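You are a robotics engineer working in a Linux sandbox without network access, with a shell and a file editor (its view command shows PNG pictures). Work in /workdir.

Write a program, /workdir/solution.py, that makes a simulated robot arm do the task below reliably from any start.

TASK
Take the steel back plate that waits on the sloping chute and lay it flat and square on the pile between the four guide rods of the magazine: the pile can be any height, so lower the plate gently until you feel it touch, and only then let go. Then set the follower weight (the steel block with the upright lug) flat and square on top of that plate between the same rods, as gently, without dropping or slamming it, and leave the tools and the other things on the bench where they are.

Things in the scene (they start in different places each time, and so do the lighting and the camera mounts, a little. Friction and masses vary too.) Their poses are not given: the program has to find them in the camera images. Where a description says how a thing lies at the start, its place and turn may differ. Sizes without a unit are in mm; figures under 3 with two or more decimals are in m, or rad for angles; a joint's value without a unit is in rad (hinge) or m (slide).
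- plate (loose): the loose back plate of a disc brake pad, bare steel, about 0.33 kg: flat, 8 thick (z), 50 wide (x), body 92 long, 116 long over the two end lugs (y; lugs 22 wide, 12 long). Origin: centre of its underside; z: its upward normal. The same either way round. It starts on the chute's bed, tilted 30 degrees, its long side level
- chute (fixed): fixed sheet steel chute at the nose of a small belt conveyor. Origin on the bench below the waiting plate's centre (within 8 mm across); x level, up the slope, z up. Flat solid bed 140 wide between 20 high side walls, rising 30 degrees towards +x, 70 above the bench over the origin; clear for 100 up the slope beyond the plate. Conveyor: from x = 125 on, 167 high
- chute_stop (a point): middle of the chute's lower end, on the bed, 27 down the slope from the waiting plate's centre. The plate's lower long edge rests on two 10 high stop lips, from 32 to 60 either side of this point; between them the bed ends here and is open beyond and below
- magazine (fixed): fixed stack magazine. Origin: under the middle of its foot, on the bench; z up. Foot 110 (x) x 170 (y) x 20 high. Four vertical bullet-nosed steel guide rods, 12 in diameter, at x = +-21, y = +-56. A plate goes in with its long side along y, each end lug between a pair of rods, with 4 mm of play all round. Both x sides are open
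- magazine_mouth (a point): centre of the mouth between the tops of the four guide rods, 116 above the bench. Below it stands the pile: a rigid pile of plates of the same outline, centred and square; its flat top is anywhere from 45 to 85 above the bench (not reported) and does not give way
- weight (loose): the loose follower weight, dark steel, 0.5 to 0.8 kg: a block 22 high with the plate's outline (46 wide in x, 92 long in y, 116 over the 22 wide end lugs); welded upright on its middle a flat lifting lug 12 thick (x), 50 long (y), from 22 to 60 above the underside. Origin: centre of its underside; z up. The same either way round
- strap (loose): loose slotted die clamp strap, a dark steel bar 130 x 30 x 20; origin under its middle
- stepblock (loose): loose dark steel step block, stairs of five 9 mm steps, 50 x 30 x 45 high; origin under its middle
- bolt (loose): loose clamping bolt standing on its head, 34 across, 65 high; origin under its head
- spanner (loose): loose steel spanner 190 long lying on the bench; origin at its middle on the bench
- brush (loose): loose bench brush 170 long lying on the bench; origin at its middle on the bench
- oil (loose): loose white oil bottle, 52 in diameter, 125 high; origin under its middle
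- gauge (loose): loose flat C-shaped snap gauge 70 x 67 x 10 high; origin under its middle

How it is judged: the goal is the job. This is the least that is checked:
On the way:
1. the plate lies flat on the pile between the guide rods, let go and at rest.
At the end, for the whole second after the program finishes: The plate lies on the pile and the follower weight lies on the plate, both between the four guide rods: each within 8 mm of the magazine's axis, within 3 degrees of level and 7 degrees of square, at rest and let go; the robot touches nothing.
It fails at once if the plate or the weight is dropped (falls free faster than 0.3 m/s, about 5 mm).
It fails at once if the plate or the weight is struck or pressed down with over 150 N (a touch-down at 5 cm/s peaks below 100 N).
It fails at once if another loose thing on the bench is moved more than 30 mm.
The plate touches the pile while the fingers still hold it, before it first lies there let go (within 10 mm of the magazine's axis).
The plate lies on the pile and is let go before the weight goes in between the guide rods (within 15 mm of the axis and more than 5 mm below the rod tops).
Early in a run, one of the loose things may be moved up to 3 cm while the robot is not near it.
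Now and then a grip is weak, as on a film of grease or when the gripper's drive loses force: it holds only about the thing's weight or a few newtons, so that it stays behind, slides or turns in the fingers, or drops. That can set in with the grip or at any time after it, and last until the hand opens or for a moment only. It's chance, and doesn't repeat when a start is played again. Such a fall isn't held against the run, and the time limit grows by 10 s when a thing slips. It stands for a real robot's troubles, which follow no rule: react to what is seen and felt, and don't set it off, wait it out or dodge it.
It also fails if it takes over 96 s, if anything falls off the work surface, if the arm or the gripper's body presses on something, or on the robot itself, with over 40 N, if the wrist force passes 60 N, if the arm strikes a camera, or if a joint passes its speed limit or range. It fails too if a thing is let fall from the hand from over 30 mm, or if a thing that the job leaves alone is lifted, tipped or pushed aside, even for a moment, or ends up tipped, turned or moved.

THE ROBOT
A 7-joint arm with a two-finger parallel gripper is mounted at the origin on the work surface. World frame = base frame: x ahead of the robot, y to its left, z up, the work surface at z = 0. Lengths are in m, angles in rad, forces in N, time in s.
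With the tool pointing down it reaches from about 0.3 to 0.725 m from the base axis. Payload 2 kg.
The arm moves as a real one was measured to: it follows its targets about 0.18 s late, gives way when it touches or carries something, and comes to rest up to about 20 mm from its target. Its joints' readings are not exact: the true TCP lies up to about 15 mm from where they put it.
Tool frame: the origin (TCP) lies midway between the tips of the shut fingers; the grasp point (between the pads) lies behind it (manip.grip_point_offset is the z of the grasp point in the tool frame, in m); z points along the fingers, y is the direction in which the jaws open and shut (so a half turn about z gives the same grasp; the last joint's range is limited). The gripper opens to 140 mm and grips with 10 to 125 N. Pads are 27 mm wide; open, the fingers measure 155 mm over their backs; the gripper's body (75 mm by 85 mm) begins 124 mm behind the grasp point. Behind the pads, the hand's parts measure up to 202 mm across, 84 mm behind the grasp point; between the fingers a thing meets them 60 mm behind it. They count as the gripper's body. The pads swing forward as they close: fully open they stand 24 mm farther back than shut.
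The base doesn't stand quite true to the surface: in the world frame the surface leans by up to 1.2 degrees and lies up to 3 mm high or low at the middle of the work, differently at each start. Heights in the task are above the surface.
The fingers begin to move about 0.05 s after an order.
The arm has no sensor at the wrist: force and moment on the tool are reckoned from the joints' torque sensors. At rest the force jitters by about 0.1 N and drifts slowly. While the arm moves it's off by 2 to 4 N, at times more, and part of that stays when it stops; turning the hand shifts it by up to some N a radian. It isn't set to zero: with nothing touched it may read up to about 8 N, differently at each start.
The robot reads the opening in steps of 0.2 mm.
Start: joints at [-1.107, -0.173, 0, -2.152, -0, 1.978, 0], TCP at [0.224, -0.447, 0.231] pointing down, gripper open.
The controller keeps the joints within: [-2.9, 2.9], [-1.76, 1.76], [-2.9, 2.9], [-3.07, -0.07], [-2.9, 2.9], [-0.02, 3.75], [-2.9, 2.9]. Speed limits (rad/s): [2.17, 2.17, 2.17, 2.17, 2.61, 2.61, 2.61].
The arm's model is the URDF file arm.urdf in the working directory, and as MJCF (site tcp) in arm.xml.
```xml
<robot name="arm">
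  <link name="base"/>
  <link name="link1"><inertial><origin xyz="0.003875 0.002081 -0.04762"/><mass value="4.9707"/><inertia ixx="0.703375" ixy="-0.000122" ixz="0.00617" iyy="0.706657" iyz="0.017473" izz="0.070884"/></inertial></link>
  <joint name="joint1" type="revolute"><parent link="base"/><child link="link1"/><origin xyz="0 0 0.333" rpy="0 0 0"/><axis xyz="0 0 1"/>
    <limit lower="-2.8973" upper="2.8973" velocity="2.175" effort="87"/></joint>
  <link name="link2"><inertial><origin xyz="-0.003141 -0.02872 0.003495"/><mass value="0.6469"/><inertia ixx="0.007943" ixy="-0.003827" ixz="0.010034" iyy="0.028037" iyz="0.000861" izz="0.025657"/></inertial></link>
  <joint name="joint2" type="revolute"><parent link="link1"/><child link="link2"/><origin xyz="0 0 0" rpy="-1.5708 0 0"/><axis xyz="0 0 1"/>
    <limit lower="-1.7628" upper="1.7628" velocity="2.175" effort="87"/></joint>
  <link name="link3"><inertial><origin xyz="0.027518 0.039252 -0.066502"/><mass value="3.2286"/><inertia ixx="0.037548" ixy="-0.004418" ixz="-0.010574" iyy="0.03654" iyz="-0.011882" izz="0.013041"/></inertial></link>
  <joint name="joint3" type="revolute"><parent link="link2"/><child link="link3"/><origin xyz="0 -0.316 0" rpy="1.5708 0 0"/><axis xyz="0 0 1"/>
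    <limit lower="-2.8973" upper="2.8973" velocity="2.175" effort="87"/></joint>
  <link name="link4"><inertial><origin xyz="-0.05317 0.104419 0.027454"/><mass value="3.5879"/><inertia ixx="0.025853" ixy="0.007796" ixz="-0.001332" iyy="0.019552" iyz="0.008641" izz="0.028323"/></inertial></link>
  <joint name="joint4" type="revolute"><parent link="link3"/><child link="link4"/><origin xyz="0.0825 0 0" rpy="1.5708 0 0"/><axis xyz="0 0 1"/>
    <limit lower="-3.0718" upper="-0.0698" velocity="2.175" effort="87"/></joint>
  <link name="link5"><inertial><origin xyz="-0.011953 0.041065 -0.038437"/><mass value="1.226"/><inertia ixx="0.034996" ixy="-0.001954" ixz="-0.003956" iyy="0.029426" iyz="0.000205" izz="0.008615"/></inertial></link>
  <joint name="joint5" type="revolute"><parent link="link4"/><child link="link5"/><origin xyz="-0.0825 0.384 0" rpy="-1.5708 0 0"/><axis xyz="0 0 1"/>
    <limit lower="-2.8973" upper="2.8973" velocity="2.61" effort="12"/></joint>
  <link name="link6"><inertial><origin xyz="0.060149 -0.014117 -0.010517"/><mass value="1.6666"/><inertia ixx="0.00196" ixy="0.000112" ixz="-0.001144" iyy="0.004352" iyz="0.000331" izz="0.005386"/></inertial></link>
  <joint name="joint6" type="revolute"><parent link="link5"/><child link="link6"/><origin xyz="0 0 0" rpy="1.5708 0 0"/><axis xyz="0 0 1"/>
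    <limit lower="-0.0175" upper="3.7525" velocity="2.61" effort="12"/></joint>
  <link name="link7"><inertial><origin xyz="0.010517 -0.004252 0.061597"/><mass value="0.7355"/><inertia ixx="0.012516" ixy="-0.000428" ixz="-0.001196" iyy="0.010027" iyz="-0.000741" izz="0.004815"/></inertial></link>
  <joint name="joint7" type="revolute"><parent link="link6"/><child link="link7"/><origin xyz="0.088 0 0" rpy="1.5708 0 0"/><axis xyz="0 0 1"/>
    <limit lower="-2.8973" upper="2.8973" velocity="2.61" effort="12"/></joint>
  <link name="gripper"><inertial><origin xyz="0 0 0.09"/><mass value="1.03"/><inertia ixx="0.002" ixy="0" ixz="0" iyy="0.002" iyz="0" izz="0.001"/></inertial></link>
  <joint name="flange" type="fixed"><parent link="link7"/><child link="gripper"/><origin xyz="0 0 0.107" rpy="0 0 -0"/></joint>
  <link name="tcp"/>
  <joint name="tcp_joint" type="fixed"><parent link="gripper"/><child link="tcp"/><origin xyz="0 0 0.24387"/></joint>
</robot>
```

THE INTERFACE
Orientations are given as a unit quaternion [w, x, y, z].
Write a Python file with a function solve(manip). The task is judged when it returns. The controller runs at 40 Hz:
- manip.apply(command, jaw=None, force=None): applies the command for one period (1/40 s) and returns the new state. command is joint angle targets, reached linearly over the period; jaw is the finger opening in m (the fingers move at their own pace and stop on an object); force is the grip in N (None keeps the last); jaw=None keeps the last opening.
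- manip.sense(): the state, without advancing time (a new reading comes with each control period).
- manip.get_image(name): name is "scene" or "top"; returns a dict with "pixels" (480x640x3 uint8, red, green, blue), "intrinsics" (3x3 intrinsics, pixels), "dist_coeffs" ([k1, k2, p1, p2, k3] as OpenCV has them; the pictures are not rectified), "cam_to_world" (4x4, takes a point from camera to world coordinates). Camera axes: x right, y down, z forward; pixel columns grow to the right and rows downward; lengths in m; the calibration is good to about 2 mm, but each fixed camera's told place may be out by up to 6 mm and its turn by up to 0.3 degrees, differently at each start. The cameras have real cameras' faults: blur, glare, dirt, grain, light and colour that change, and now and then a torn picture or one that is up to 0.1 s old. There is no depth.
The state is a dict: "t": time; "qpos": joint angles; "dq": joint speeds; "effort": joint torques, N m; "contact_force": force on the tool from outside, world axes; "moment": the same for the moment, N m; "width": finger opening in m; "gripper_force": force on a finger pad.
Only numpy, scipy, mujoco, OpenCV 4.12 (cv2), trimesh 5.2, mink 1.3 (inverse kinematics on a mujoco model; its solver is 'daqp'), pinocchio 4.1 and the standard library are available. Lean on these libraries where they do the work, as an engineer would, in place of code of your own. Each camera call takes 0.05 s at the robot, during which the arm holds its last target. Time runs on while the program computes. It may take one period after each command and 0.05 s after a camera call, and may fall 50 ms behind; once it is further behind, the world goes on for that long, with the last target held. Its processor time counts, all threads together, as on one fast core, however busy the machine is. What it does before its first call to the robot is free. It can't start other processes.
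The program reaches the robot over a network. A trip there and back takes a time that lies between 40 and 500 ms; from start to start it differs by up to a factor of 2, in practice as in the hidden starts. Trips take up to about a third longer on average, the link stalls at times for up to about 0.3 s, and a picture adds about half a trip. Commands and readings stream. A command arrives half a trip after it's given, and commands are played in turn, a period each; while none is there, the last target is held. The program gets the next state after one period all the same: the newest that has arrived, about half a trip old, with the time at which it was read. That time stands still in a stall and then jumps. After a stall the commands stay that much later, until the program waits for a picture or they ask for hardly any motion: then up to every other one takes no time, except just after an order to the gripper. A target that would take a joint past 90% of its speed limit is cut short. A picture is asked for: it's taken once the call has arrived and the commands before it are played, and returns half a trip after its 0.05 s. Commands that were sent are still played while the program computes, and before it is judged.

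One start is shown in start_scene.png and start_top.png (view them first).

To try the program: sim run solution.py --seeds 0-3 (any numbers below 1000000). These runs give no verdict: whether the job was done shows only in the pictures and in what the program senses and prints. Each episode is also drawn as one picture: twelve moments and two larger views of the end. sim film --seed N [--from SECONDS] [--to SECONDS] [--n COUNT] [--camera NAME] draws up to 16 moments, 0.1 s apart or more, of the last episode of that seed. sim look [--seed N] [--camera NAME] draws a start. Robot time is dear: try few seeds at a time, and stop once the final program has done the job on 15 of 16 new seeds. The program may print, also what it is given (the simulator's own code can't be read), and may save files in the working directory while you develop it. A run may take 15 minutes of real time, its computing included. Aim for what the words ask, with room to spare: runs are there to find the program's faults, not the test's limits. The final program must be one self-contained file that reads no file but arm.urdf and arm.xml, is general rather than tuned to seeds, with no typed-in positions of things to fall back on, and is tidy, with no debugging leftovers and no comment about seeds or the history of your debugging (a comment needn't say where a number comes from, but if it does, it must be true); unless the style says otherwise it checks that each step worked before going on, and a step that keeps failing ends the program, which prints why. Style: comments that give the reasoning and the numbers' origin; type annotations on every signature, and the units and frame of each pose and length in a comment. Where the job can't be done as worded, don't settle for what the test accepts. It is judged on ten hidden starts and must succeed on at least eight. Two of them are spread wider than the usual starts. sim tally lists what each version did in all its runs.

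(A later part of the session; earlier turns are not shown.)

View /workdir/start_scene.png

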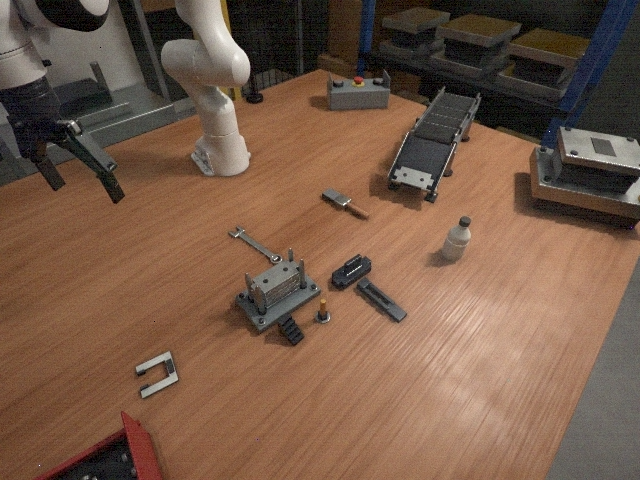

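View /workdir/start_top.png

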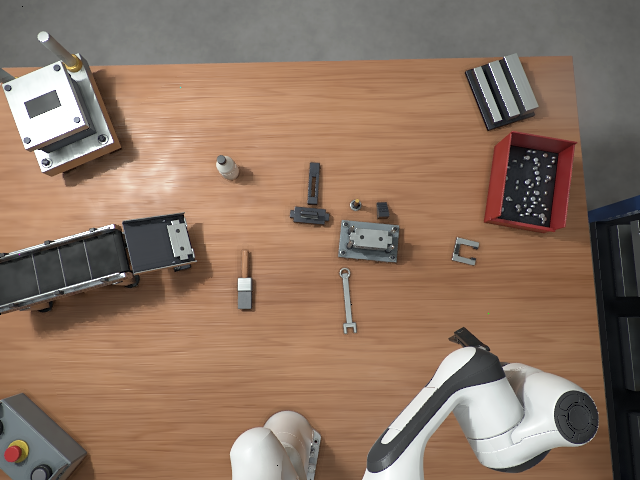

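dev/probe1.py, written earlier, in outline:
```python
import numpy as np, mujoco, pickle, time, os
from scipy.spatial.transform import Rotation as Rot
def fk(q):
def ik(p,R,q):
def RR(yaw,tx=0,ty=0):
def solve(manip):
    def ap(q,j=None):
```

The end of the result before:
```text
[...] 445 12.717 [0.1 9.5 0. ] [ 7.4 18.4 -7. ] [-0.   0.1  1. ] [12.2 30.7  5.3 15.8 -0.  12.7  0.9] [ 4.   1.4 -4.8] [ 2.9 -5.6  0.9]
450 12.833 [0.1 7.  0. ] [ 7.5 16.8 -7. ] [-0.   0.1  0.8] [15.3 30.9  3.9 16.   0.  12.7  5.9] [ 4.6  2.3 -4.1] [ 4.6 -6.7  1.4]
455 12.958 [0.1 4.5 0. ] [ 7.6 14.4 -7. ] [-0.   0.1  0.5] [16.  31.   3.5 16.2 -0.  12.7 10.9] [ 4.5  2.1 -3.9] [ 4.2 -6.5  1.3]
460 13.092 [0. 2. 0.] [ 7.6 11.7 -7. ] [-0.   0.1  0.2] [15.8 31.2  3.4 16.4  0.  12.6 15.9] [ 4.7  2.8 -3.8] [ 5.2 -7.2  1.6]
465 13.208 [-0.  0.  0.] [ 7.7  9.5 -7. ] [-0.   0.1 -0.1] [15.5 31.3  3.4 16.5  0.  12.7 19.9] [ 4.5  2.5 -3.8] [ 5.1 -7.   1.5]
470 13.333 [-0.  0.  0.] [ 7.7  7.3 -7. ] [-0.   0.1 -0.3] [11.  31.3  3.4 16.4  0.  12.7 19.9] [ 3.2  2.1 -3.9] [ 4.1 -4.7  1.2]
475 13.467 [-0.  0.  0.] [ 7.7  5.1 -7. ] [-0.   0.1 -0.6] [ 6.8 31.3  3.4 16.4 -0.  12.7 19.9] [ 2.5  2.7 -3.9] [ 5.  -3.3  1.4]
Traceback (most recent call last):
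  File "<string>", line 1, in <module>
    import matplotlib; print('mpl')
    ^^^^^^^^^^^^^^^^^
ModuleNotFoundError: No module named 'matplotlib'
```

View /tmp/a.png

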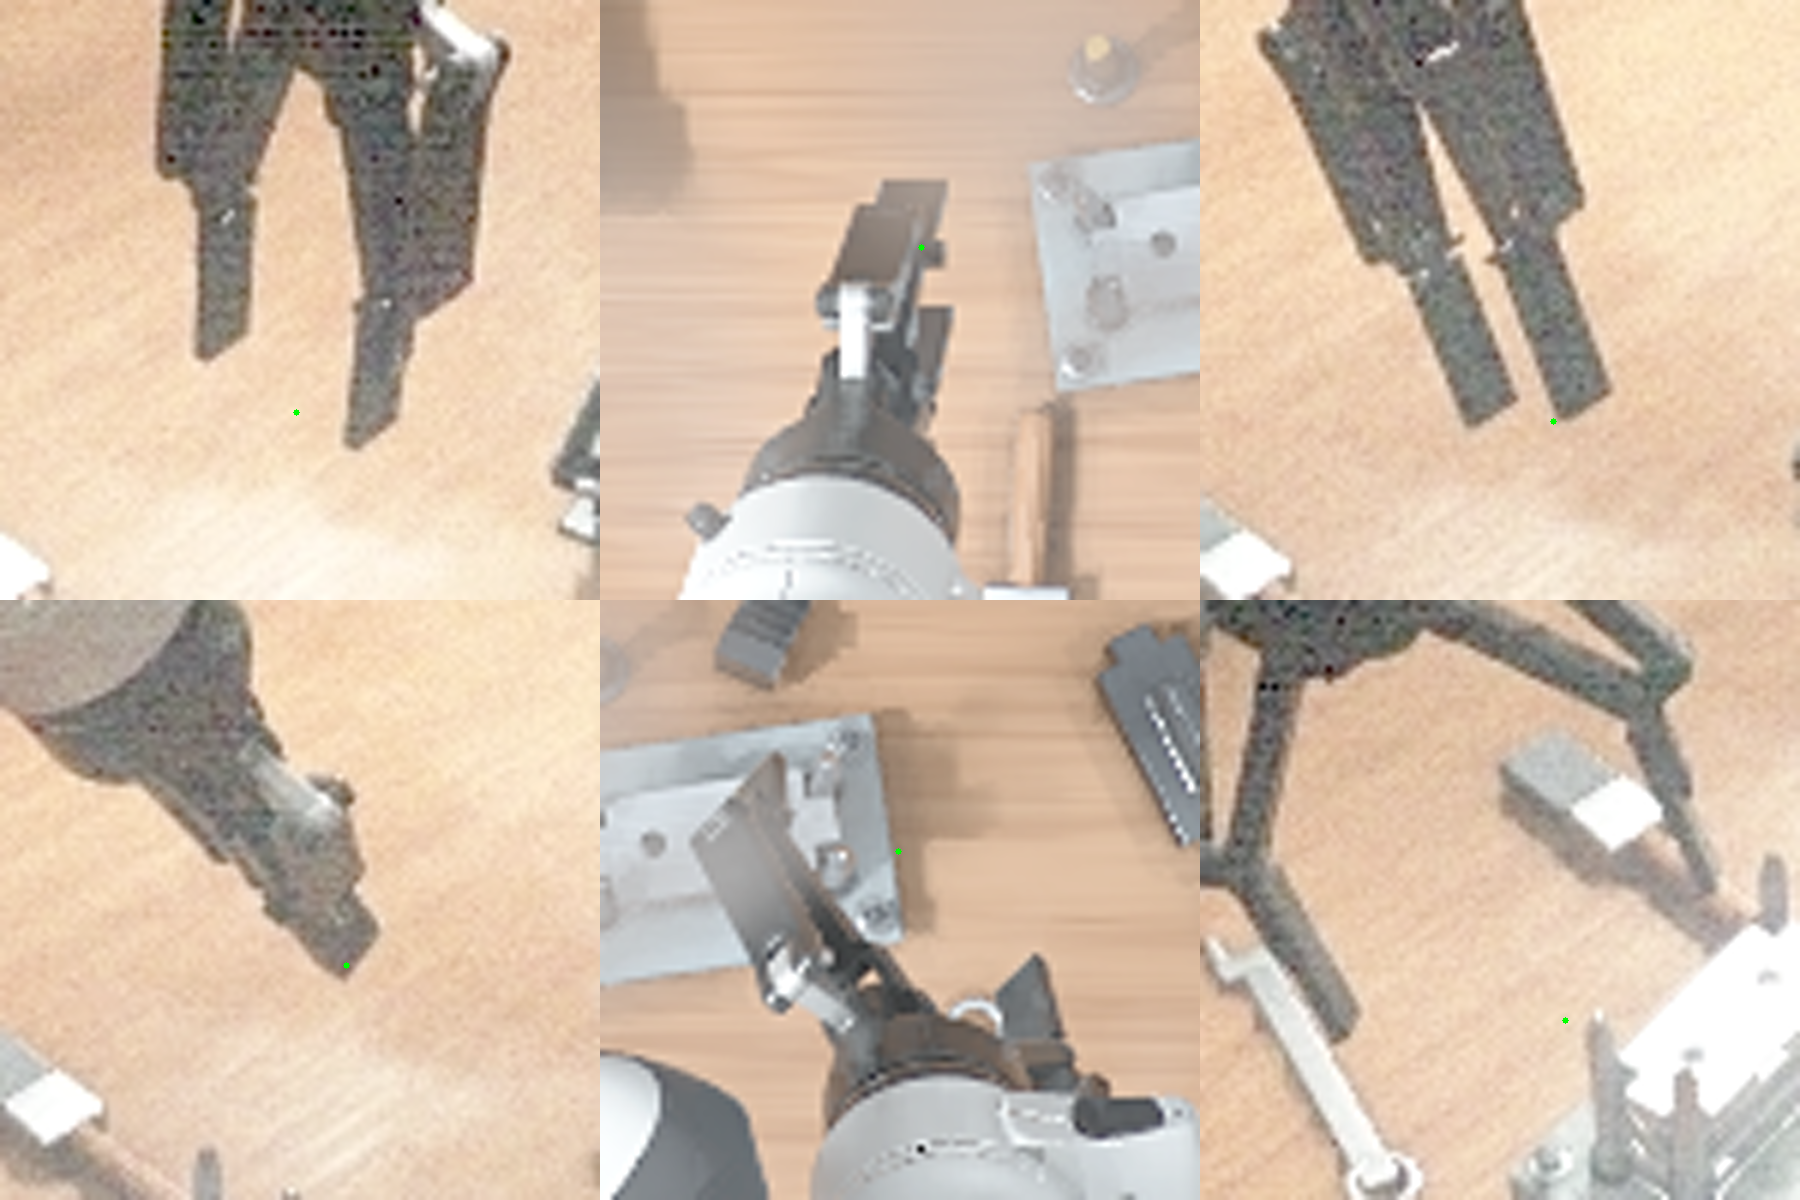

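```bash
cd /workdir; cat > dev/a2.py <<'E'
import pickle,numpy as np,cv2,sys
sys.path.insert(0,'dev')
from probe1 import *
from scipy.optimize import least_squares
from scipy.signal import savgol_filter
np.set_printoptions(precision=3,suppress=True,linewidth=200)
log,pics=pickle.load(open('data/probe1.pkl','rb'))
t=np.array([s['t'] for _,s in log]);C=np.array([c for c,_ in log]);Q=np.array([s['qpos'] for _,s in log]);V=np.array([s['dq'] for _,s in log]);E=np.array([s['effort'] for _,s in log])
print(np.unique(np.round(np.diff(t),3),return_counts=True))
A=savgol_filter(V,7,2,deriv=1,delta=.025,axis=0)
Js=[];In=[];G=[]
for q,v,a in zip(Q,V,A):
    fk(q);J=np.zeros((6,7)); 
    mujoco.mj_jac(m,d,J[:3],J[3:],d.xpos[-1],m.nbody-1);Js.append(J)
    d.qvel[:]=0;d.qacc[:]=0;mujoco.mj_inverse(m,d);g=d.qfrc_inverse.copy()
    d.qvel[:]=v;d.qacc[:]=a;mujoco.mj_inverse(m,d);In.append(d.qfrc_inverse-g);G.append(g)
Js=np.array(Js);In=np.array(In);G=np.array(G)
Kq=np.array([40,30,50,25,35,25,10.]);Dq=np.array([4,6,5,5,3,2,1.])
def res(x,full=False):
    lag=x[0]; Cd=np.array([np.interp(np.arange(len(C))-lag,np.arange(len(C)),C[:,j]) for j in range(7)]).T
    Kx=np.r_[[x[1]]*3,[x[2]]*3];Dx=np.r_[[x[3]]*3,[x[4]]*3]
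    K=np.einsum('nij,i,nik->njk',Js,Kx,Js)+np.diag(Kq);D=np.einsum('nij,i,nik->njk',Js,Dx,Js)+np.diag(Dq)
    tau=np.einsum('njk,nk->nj',K,Cd-Q)-np.einsum('njk,nk->nj',D,V)-In
    r=tau-x[5:12]*np.sign(V)-x[12:19]-x[19:26]*V-x[26:33]*np.sign(V)*np.abs(G)
    if full: return tau,r
    return r[np.abs(V)>.01]
x=np.r_[5,400,15,37,2,np.ones(7),np.zeros(21)]
o=least_squares(res,x,loss='soft_l1',f_scale=.1);x=o.x
print(x[:5],x[5:].reshape(4,7),np.median(np.abs(o.fun)),sep='\n')
tau,r=res(x,True)
for i in range(150,480,8): print(i,tau[i],V[i],)
E
python dev/a2.py
```

```text
(array([0.   , 0.008, 0.017, 0.025, 0.033, 0.042, 0.092, 0.108, 0.25 , 0.417, 0.442, 0.45 ]), array([ 14,  13, 171, 529, 177,   8,   1,   1,   1,   1,   1,   2]))
[  6.629 -31.178  -9.929 -16.594  -1.442]
[[   0.501    0.736  321.446   11.371 -263.762    0.015    0.032]
 [   0.021   -0.158  317.432    0.105  264.862   -0.265   -0.054]
 [   3.679    0.024   29.197    0.5      2.265    1.548    0.29 ]
 [ 199.056   -0.012  -37.004   -0.463   -0.541    0.166    5.527]]
0.14938325077346498
150 [ 0.507  0.031 -0.18  -0.309 -0.093  0.279  0.016] [ 0.    -0.     0.     0.     0.001 -0.     0.   ]
158 [ 0.509 -0.201 -0.178 -0.118 -0.087  0.359  0.014] [ 0.001  0.002  0.    -0.009 -0.     0.018  0.   ]
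166 [ 0.51  -0.143 -0.178 -0.193 -0.092  0.35   0.015] [ 0.     0.029  0.    -0.046  0.001  0.075 -0.   ]
174 [ 0.504  0.184 -0.184 -0.453 -0.096  0.302  0.015] [-0.     0.038 -0.    -0.048 -0.     0.082  0.   ]
182 [ 0.508  0.188 -0.178 -0.447 -0.098  0.307  0.016] [-0.     0.032 -0.    -0.046  0.     0.076 -0.   ]
190 [ 0.506  0.128 -0.187 -0.395 -0.099  0.301  0.015] [-0.     0.028  0.    -0.049 -0.     0.077  0.   ]
198 [ 0.506  0.341 -0.178 -0.586 -0.106  0.225  0.014] [ 0.     0.027  0.    -0.039  0.     0.06   0.   ]
206 [ 0.502  0.232 -0.182 -0.503 -0.106  0.23   0.015] [ 0.     0.002 -0.    -0.     0.     0.001 -0.   ]
214 [ 0.509 -0.04  -0.177 -0.271 -0.101  0.078  0.015] [ 0.    -0.    -0.     0.001  0.    -0.001  0.   ]
222 [ 0.502 -0.049 -0.185 -0.209 -0.104 -0.34   0.015] [-0.    -0.     0.     0.001 -0.    -0.    -0.   ]
230 [ 0.499 -0.073 -0.189 -0.132 -0.104 -0.625  0.015] [ 0.    -0.009  0.     0.032 -0.001  0.     0.   ]
238 [ 0.504 -0.364 -0.183  0.253 -0.104 -0.746  0.015] [-0.    -0.03  -0.     0.036  0.    -0.03  -0.   ]
246 [ 0.504 -0.436 -0.184  0.267 -0.099 -0.808  0.015] [-0.    -0.036 -0.     0.044 -0.001 -0.076  0.   ]
254 [ 0.512 -0.754 -0.174  0.525 -0.093 -0.673  0.014] [ 0.001 -0.029  0.     0.033 -0.    -0.054 -0.   ]
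262 [ 0.511 -0.415 -0.178  0.25  -0.098 -0.715  0.015] [ 0.     0.002  0.     0.     0.     0.    -0.   ]
270 [ 0.506 -0.038 -0.181  0.254 -0.101 -0.754  0.014] [ 0.     0.001  0.001  0.002 -0.     0.001 -0.   ]
278 [ 0.504  0.151 -0.184  0.577 -0.102 -0.698  0.016] [ 0.     0.    -0.     0.024 -0.    -0.003 -0.   ]
286 [ 0.512  0.173 -0.171  0.886 -0.101 -0.643  0.016] [-0.     0.004 -0.     0.03  -0.    -0.009 -0.001]
294 [ 0.515  0.089 -0.173  0.888 -0.099 -0.651  0.015] [-0.     0.047  0.     0.054 -0.    -0.003  0.   ]
302 [ 0.511  0.282 -0.177  0.757 -0.102 -0.678  0.015] [ 0.     0.066 -0.     0.067  0.001 -0.004 -0.001]
310 [ 0.497  0.432 -0.19   0.73  -0.096 -0.657  0.015] [-0.     0.05  -0.     0.049 -0.    -0.006  0.   ]
318 [ 0.502  0.523 -0.182  0.699 -0.097 -0.677  0.014] [ 0.     0.005 -0.     0.007  0.    -0.005  0.   ]
326 [ 0.508  0.068 -0.178  0.537 -0.097 -0.627  0.016] [-0.    -0.    -0.001 -0.     0.    -0.008  0.   ]
334 [ 0.51  -0.216 -0.175  0.157 -0.095 -0.555  0.014] [ 0.001  0.     0.     0.    -0.001 -0.013  0.   ]
342 [ 0.506 -0.52  -0.184 -0.188 -0.093 -0.469  0.014] [-0.     0.     0.    -0.     0.    -0.014 -0.   ]
350 [ 0.497 -0.827 -0.192 -0.503 -0.094 -0.377  0.014] [ 0.    -0.     0.     0.     0.    -0.014 -0.   ]
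358 [ 0.489 -0.695 -0.2   -0.596 -0.091 -0.346  0.015] [-0.    -0.031  0.    -0.039 -0.     0.     0.001]
366 [ 0.51  -0.8   -0.175 -0.511 -0.094 -0.372  0.015] [ 0.    -0.047  0.    -0.046 -0.001  0.     0.   ]
374 [ 0.512 -0.949 -0.173 -0.426 -0.093 -0.334  0.015] [-0.    -0.012 -0.    -0.01  -0.001  0.     0.   ]
382 [ 0.408 -0.751 -0.435 -0.483 -0.097 -0.332  0.055] [ 0.015 -0.001 -0.    -0.001 -0.001 -0.001  0.018]
390 [ 0.685 -0.771 -0.096 -0.463 -0.081 -0.331  0.039] [ 0.046  0.     0.    -0.     0.     0.     0.044]
398 [ 0.764 -0.762  0.008 -0.461 -0.078 -0.331  0.033] [ 0.042 -0.    -0.     0.     0.    -0.     0.042]
406 [ 0.712 -0.75  -0.06  -0.456 -0.081 -0.332  0.037] [ 0.039 -0.    -0.    -0.001  0.    -0.001  0.039]
414 [ 0.691 -0.741 -0.064 -0.454 -0.081 -0.333  0.035] [ 0.04   0.    -0.001  0.001  0.    -0.     0.04 ]
422 [ 0.83  -0.754  0.155 -0.438 -0.078 -0.331  0.012] [ 0.018 -0.001 -0.    -0.    -0.     0.     0.016]
430 [ 0.52  -0.746 -0.179 -0.45  -0.094 -0.334  0.02 ] [ 0.     0.    -0.001  0.    -0.     0.     0.   ]
438 [ 0.332 -0.752 -0.072 -0.458 -0.086 -0.335 -0.055] [-0.     0.    -0.    -0.    -0.    -0.001  0.   ]
446 [ 0.037 -0.762  0.08  -0.462 -0.06  -0.332 -0.081] [-0.007 -0.    -0.017  0.     0.     0.     0.   ]
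454 [-0.213 -0.755 -0.183 -0.471 -0.025 -0.331 -0.067] [-0.038 -0.    -0.002  0.001 -0.001 -0.    -0.   ]
462 [-0.343 -0.763 -0.276 -0.471  0.008 -0.33  -0.076] [-0.037 -0.    -0.     0.     0.    -0.    -0.001]
470 [-0.438 -0.77  -0.328 -0.475  0.044 -0.33  -0.087] [-0.036 -0.    -0.    -0.    -0.001 -0.    -0.   ]
478 [-0.5   -0.772 -0.467 -0.483  0.05  -0.331 -0.077] [-0.009 -0.     0.     0.    -0.    -0.     0.   ]
```

```bash
cd /workdir; sed -i '/^Kq=/,$d' dev/a2.py; cat >> dev/a2.py <<'E'
for j in range(7):
  best=None
  for lag in np.arange(2,12,.5):
    Cd=np.interp(np.arange(len(C))-lag,np.arange(len(C)),C[:,j]); e=Cd-Q[:,j]; k=np.abs(V[:,j])>.01
    X=np.c_[V[:,j],In[:,j],np.sign(V[:,j]),np.ones(len(e))][k]
    if k.sum()<8: continue
    o=least_squares(lambda x:X@x-e[k],np.zeros(4),loss='soft_l1',f_scale=.001)
    if best is None or o.cost<best[0]: best=(o.cost,lag,o.x*1e3,np.std(o.fun)*1e3,k.sum())
    if lag==5: print('  lag5',o.x*1e3,np.std(o.fun)*1e3)
  print(j,best)
Cd=np.array([np.interp(np.arange(len(C))-5,np.arange(len(C)),C[:,j]) for j in range(7)]).T
np.set_printoptions(precision=1)
for i in list(range(0,150,6))+list(range(480,len(C),8)): print(i,(Cd-Q)[i]*1e3,V[i]*100,G[i,[1,3,5]])
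E
python dev/a2.py
```

```text
(array([0.   , 0.008, 0.017, 0.025, 0.033, 0.042, 0.092, 0.108, 0.25 , 0.417, 0.442, 0.45 ]), array([ 14,  13, 171, 529, 177,   8,   1,   1,   1,   1,   1,   2]))
  lag5 [146.537   8.281   8.762  -1.59 ] 19.90417393072471
0 (np.float64(0.003464004074752597), np.float64(5.5), array([134.771,   7.054,   8.827,  -1.861]), np.float64(19.52231985648274), np.int64(413))
  lag5 [254.036  37.689  16.21  -14.378] 15.070919483555176
1 (np.float64(0.0031054714820864028), np.float64(7.5), array([214.397,  20.928,  13.504, -15.311]), np.float64(13.109721939733845), np.int64(385))
  lag5 [107.862   2.888 291.774 288.447] 0.6339700317753266
2 (np.float64(1.5941835269742777e-06), np.float64(2.0), array([107.862,   2.888, 241.68 , 238.353]), np.float64(0.6339701412114771), np.int64(10))
  lag5 [237.106  39.528  18.967   6.973] 19.677518353147786
3 (np.float64(0.004764317529032845), np.float64(11.5), array([98.218, -1.855, 15.942,  7.907]), np.float64(15.21064438856481), np.int64(490))
  lag5 [ 197.323  124.84   297.595 -278.75 ] 14.553080932862851
4 (np.float64(0.001209137564637868), np.float64(11.5), array([ 52.464, -11.455, -57.957,  76.158]), np.float64(9.742009540892395), np.int64(227))
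  lag5 [184.567  40.398  19.555  -6.619] 22.389450897490264
5 (np.float64(0.004481801275356151), np.float64(10.0), array([ 62.085, -36.285,  21.253, -10.339]), np.float64(17.009301882690842), np.int64(457))
  lag5 [156.313 479.791  27.116  -7.352] 14.355804761837964
6 (np.float64(0.003232659205370968), np.float64(4.5), array([168.274, 575.9  ,  27.196,  -7.331]), np.float64(14.406586196448282), np.int64(393))
0 [-0.  -0.   0.  -0.  -0.  -0.   0.1] [ 0.  -0.  -0.  -0.   0.   0.1 -0. ] [-25.6  23.9   2.6]
6 [ 0.  -0.   0.   0.  -0.  -0.   0.1] [-0.   0.   0.  -0.1  0.  -0.1  0. ] [-25.6  23.9   2.6]
12 [2.9 0.  0.1 0.7 0.  0.2 4.2] [-0.  -0.  -0.1 -0.8 -0.  -0.1  0. ] [-25.6  23.9   2.6]
18 [14.1  0.2  0.   0.9 -0.   1.  20.8] [ 1.7  0.1 -0.2 -0.3  0.   0.1 -0.1] [-25.6  23.9   2.6]
24 [31.5  0.5  0.  -0.  -0.   2.8 52.5] [ 9.4  0.1 -0.  -0.2 -0.  -0.1  9.7] [-25.6  23.9   2.6]
30 [48.4  0.8 -0.  -1.5 -0.   5.7 79.8] [21.2  0.5 -0.1 -0.5 -0.  -0.1 28.7] [-25.6  23.9   2.6]
36 [ 66.6   0.8  -0.1  -3.6  -0.    9.7 107.2] [31.8  1.   0.1 -0.5  0.1  0.1 44.1] [-25.6  23.9   2.6]
42 [ 78.6   0.3  -0.6  -6.    0.   14.8 125.2] [42.5  1.2  0.5 -0.9  0.1 -0.1 59.8] [-25.6  23.9   2.6]
48 [ 91.7  -0.3  -1.5  -8.9   0.   20.2 144.2] [52.   1.7  0.5 -1.3  0.1  1.8 73.2] [-25.7  23.9   2.6]
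54 [101.8  -1.2  -2.4 -10.9   0.   22.2 159.1] [59.9  2.   0.6 -2.2  0.1  4.2 84.6] [-25.8  23.8   2.6]
60 [102.9  -2.6  -3.6 -12.1  -0.   22.2 160.9] [65.9  2.1  0.5 -2.5  0.1  4.8 93.1] [-25.9  23.8   2.6]
66 [110.8  -3.6  -4.6 -13.4  -0.   22.8 172.5] [68.9  2.1  0.5 -2.8  0.1  4.9 97.4] [-25.9  23.8   2.5]
72 [109.1  -4.5  -5.5 -14.1   0.   22.8 170.3] [69.5  1.9  0.4 -3.1  0.1  4.9 98.1] [-26.   23.8   2.5]
78 [103.4  -5.1  -6.2 -14.2   0.   22.7 162.3] [67.1  1.5  0.3 -3.2  0.1  4.6 94.8] [-26.1  23.7   2.5]
84 [ 93.9  -5.3  -6.7 -13.7  -0.   22.3 148.9] [62.2  1.1  0.1 -3.2  0.2  4.2 88. ] [-26.1  23.7   2.5]
90 [ 76.7  -5.4  -7.  -12.5   0.   21.4 124.6] [54.5  0.8 -0.1 -3.1 -0.   3.8 77.3] [-26.1  23.7   2.5]
96 [ 70.3  -5.1  -7.  -11.8  -0.   21.2 115.4] [46.4  0.5 -0.1 -2.8 -0.   3.2 65.9] [-26.1  23.6   2.5]
102 [47.8 -4.9 -7.  -9.9  0.  19.9 82.7] [34.8  0.2 -0.  -2.2  0.1  2.3 49.9] [-26.1  23.6   2.5]
108 [33.3 -4.6 -7.  -8.4 -0.  19.  61.2] [24.1  0.1 -0.  -1.6 -0.   1.6 34.8] [-26.1  23.6   2.5]
114 [21.8 -4.3 -7.1 -7.4 -0.  18.3 43.7] [14.4  0.1 -0.1 -1.   0.   1.  21.4] [-26.1  23.6   2.5]
120 [12.2 -4.2 -7.  -6.5 -0.  17.6 28.4] [ 5.8 -0.1  0.  -0.5  0.   0.4  9.5] [-26.1  23.6   2.5]
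126 [ 8.4 -4.2 -7.  -6.1 -0.1 17.3 21. ] [ 0.2  0.   0.   0.   0.1 -0.   1.5] [-26.1  23.6   2.5]
132 [ 8.3 -4.2 -7.1 -6.1 -0.  17.3 20.1] [ 0.1 -0.1  0.1  0.   0.   0.   0.3] [-26.1  23.6   2.5]
138 [ 8.4 -4.2 -7.1 -6.1 -0.  17.3 19.9] [ 0.1  0.   0.1  0.1  0.1 -0.   0.1] [-26.1  23.6   2.5]
144 [ 8.4 -4.2 -7.1 -6.1 -0.  17.3 19.8] [ 0.1  0.   0.1 -0.1  0.  -0.1  0.1] [-26.1  23.6   2.5]
480 [ -5.4 -31.3  -3.4 -16.5  -0.  -12.6 -19.9] [-0.2  0.   0.   0.1  0.   0.1 -0.1] [-27.   23.5   2.5]
488 [ -5.3 -32.5  -3.4 -18.3  -0.  -10.3 -19.9] [-0.  -0.   0.  -0.1  0.  -0.  -0. ] [-27.   23.5   2.5]
496 [ -5.4 -55.5  -3.4 -55.1   0.   37.3 -19.9] [ 0.  -3.   0.  -4.  -0.   0.   0.1] [-26.9  23.5   2.5]
504 [  -5.4 -101.1   -3.5 -126.7    0.   122.2  -19.8] [ -0.  -19.3  -0.  -34.   -0.   50.2   0. ] [-26.2  23.5   2.6]
512 [  -5.4 -146.7   -3.4 -189.6   -0.   182.1  -19.9] [  0.  -38.2   0.  -66.5   0.1  89.3  -0.1] [-24.3  23.5   2.8]
520 [  -5.4 -162.9   -3.4 -206.    -0.   192.2  -19.9] [  0.  -52.1   0.1 -86.2   0.  107.1  -0. ] [-21.   23.4   3.1]
528 [  -5.4 -142.8   -3.4 -170.5   -0.   152.9  -19.9] [  0.  -52.   -0.  -82.8   0.   95.8   0. ] [-17.   23.1   3.4]
536 [ -5.4 -93.3  -3.4 -95.4   0.   78.2 -19.9] [  0.  -37.3  -0.  -55.4  -0.   57.7  -0. ] [-13.5  22.7   3.5]
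544 [ -5.4 -49.3  -3.4 -35.3   0.   23.8 -19.8] [  0.  -17.3  -0.  -21.7  -0.   17.8  -0. ] [-11.6  22.6   3.6]
552 [ -5.4 -31.7  -3.4 -16.5  -0.   11.  -19.9] [-0.  -1.7  0.  -0.8  0.   0.4 -0.1] [-11.   22.6   3.6]
560 [ -5.4 -31.3  -3.4 -16.4  -0.   10.2 -19.9] [-0.  -0.1 -0.  -0.  -0.   0.   0. ] [-11.   22.6   3.6]
568 [ -5.4 -31.3  -3.4 -16.4   0.   10.2 -19.8] [ 0.   0.1  0.   0.   0.   0.  -0. ] [-11.   22.6   3.6]
576 [ -5.6 -31.1  -3.4 -16.1   0.2   9.8 -20.1] [ 0.   0.1 -0.  -0.  -0.   0.   0.1] [-11.   22.6   3.6]
584 [-17.9 -10.   -3.4  11.9  20.7 -28.1 -41. ] [ 0.1 -0.  -0.  -0.1  0.1 -0.1 -0. ] [-11.   22.6   3.6]
592 [ -53.8   66.5   -3.4  111.8   90.6 -152.8 -110.3] [-11.9   0.1  -0.    6.9  14.3 -31.4 -15.4] [-11.   22.6   3.6]
600 [ -89.3  174.3   -3.4  227.7  148.8 -258.7 -168.9] [-29.8  26.7   0.   52.2  50.6 -92.9 -52.2] [-12.   22.8   3.5]
608 [-102.8  230.    -3.4  279.9  170.6 -302.9 -189.2] [ -42.2   63.7   -0.    88.7   68.8 -124.1  -71.2] [-15.3  23.1   3.2]
616 [ -87.6  204.7   -3.4  251.   147.4 -269.1 -163.5] [ -42.5   78.7   -0.1   97.3   69.2 -123.5  -71.7] [-20.5  23.1   2.6]
624 [ -61.9  144.6   -3.4  186.7  107.1 -201.5 -120.1] [-33.4  67.3   0.   80.5  53.4 -96.5 -56.1] [-25.   22.9   2. ]
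632 [-22.2  55.4  -3.4  83.6  45.8 -88.1 -53.6] [-16.1  36.9   0.   43.5  24.3 -46.9 -26.8] [-28.6  22.7   1.5]
640 [ -6.8  11.7  -3.4  31.8  21.2 -37.5 -26.2] [-0.4  7.6  0.1  9.5  2.8 -7.5 -2.9] [-30.1  22.7   1.4]
648 [ -6.8   8.1  -3.4  25.   19.7 -30.9 -24.9] [ 0.1  0.1  0.2  1.3  0.1 -1.3 -0. ] [-30.2  22.7   1.4]
656 [ -6.8   8.1  -3.4  24.2  19.7 -29.9 -24.8] [-0.1 -0.  -0.1 -0.   0.1 -0.1 -0.1] [-30.2  22.7   1.4]
664 [ -6.8   8.1  -3.4  24.2  19.7 -29.9 -24.7] [ 0.1  0.  -0.   0.  -0.   0.   0. ] [-30.2  22.7   1.4]
672 [ -4.    7.9  -3.4  23.6  20.1 -28.1 -29.1] [ 0.  -0.  -0.   0.   0.1  0.1 -1.7] [-30.2  22.7   1.4]
680 [ 12.5   6.7  -3.4  20.1  20.8 -17.  -45.7] [  2.2  -0.1  -0.    0.    1.2   0.1 -13.2] [-30.2  22.7   1.4]
688 [ 34.8   3.9  -3.4  12.2  21.9   7.8 -73.1] [ 14.9  -0.   -0.2   0.    2.4  -0.  -28.5] [-30.2  22.7   1.3]
696 [  53.6   -0.4   -3.4   -0.2   24.1   36.4 -109.5] [ 27.    0.1  -0.2   0.1   2.9  12.9 -44.2] [-30.3  22.7   1.4]
704 [  68.3   -6.5   -3.5  -16.4   26.7   52.9 -142.9] [ 38.1   0.5  -0.1  -0.7   4.3  21.3 -62.7] [-30.4  22.9   1.5]
712 [  75.6  -13.4   -3.8  -27.1   27.8   60.6 -163.8] [ 45.4   0.   -0.   -6.4   5.5  28.4 -76.6] [-30.5  22.9   1.6]
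720 [  71.7  -20.    -4.5  -30.9   27.3   58.3 -162.7] [ 47.7   0.    0.1  -7.7   5.7  30.4 -81.8] [-30.5  23.    1.7]
728 [  69.   -26.1   -5.   -34.5   27.2   56.6 -160.8] [ 45.2   0.   -0.   -6.9   5.3  28.8 -78.6] [-30.5  23.    1.8]
736 [  56.2  -31.2   -5.2  -35.9   26.2   48.6 -139.2] [ 38.5  -0.   -0.1  -6.    4.4  24.4 -67.9] [-30.6  23.    1.9]
744 [  39.5  -34.7   -5.3  -35.5   24.9   38.  -108.3] [ 28.3   0.   -0.2  -4.6   3.   17.9 -51.1] [-30.6  23.    2. ]
752 [ 22.4 -36.1  -5.2 -33.4  23.7  27.  -74. ] [ 16.5  -0.7  -0.1  -3.2   1.5  10.5 -31.5] [-30.5  23.    2. ]
760 [  8.9 -34.4  -5.3 -29.9  23.1  18.2 -43.7] [  5.4  -1.1   0.   -1.8   0.3   3.5 -13.1] [-30.5  23.    2. ]
768 [  5.4 -32.9  -5.2 -28.2  23.   15.8 -29.9] [-0.1 -0.5 -0.1 -0.4 -0.1  0.4 -3.4] [-30.4  23.    2.1]
776 [  5.4 -32.5  -5.3 -27.9  23.1  15.5 -27. ] [ 0.   0.   0.  -0.1 -0.  -0.  -0.5] [-30.4  23.    2.1]
784 [  5.4 -32.4  -5.3 -27.8  23.   15.4 -26.5] [-0.1 -0.  -0.   0.  -0.1 -0.  -0. ] [-30.4  23.    2.1]
792 [  5.4 -32.5  -5.2 -27.8  23.1  15.4 -26.4] [ 0.   0.   0.  -0.  -0.1  0.  -0.1] [-30.4  23.    2.1]
800 [  4.1 -33.   -5.3 -28.7  23.6  16.5 -27.2] [-0.1 -0.1 -0.  -0.1 -0.   0.4  0. ] [-30.4  23.    2.1]
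808 [ -9.3 -37.5  -5.2 -36.1  28.1  23.  -35.5] [ 0.  -1.  -0.3 -2.6  2.2  7.  -0.9] [-30.4  23.    2.1]
816 [-34.  -46.4  -4.4 -49.6  35.5  33.9 -50. ] [-12.7  -3.8  -0.1  -8.9   6.5  15.1  -8.8] [-30.2  23.    2.1]
824 [-53.1 -57.4  -3.3 -66.4  44.   52.2 -60.8] [-26.5  -7.8  -0.4 -16.   11.7  23.5 -18. ] [-29.8  23.    2.1]
832 [-65.9 -67.2  -1.7 -80.3  49.8  65.9 -67.1] [-38.6 -12.4  -0.4 -24.9  17.3  35.7 -26. ] [-29.   22.9   2.2]
840 [-78.5 -76.   -0.2 -92.8  55.6  79.5 -73.5] [-46.8 -15.9  -0.5 -31.2  21.   43.1 -31.2] [-27.9  22.7   2.2]
848 [-80.4 -79.6   1.4 -96.1  56.5  82.9 -73.2] [-50.5 -18.3  -0.4 -35.2  22.8  47.1 -33.5] [-26.5  22.5   2.3]
856 [-162.2 -111.     1.6 -154.    93.5  160.7 -126.5] [-50.6 -18.5  -0.5 -35.3  22.9  47.2 -33.4] [-26.3  22.4   2.3]
864 [-108.3  -81.     6.2 -106.6   75.9  125.2  -92.5] [-1.3 -8.4  0.7 -9.   2.2  5.9 -0.1] [-23.8  22.    2.4]
872 [-138.7  -86.3    6.2 -114.5   75.7  115.5 -112.2] [-36.2 -10.    0.  -24.3  18.2  39.5 -25.1] [-23.1  21.9   2.5]
880 [-87.4 -76.5   6.2 -88.1  57.5  82.1 -77.2] [-40.6 -12.6   0.1 -24.5  14.7  28.1 -26. ] [-21.9  21.6   2.5]
888 [-41.3 -57.2   6.2 -54.9  40.   46.2 -49.2] [-19.7 -11.    0.1 -17.6   8.9  20.  -11.6] [-20.9  21.3   2.5]
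896 [-17.2 -40.9   6.2 -30.   28.6  18.8 -35.8] [-8.  -6.3  0.1 -9.2  3.9  9.8 -4.1] [-20.2  21.2   2.6]
904 [ -8.9 -33.3   6.1 -19.   24.6   7.8 -32.4] [-1.  -1.8  0.  -2.2  0.5  2.   0. ] [-19.9  21.2   2.6]
912 [ -8.7 -32.1   6.2 -17.7  24.3   6.6 -32.4] [-0.1 -0.1  0.1  0.  -0.1  0.   0.1] [-19.8  21.2   2.6]
```

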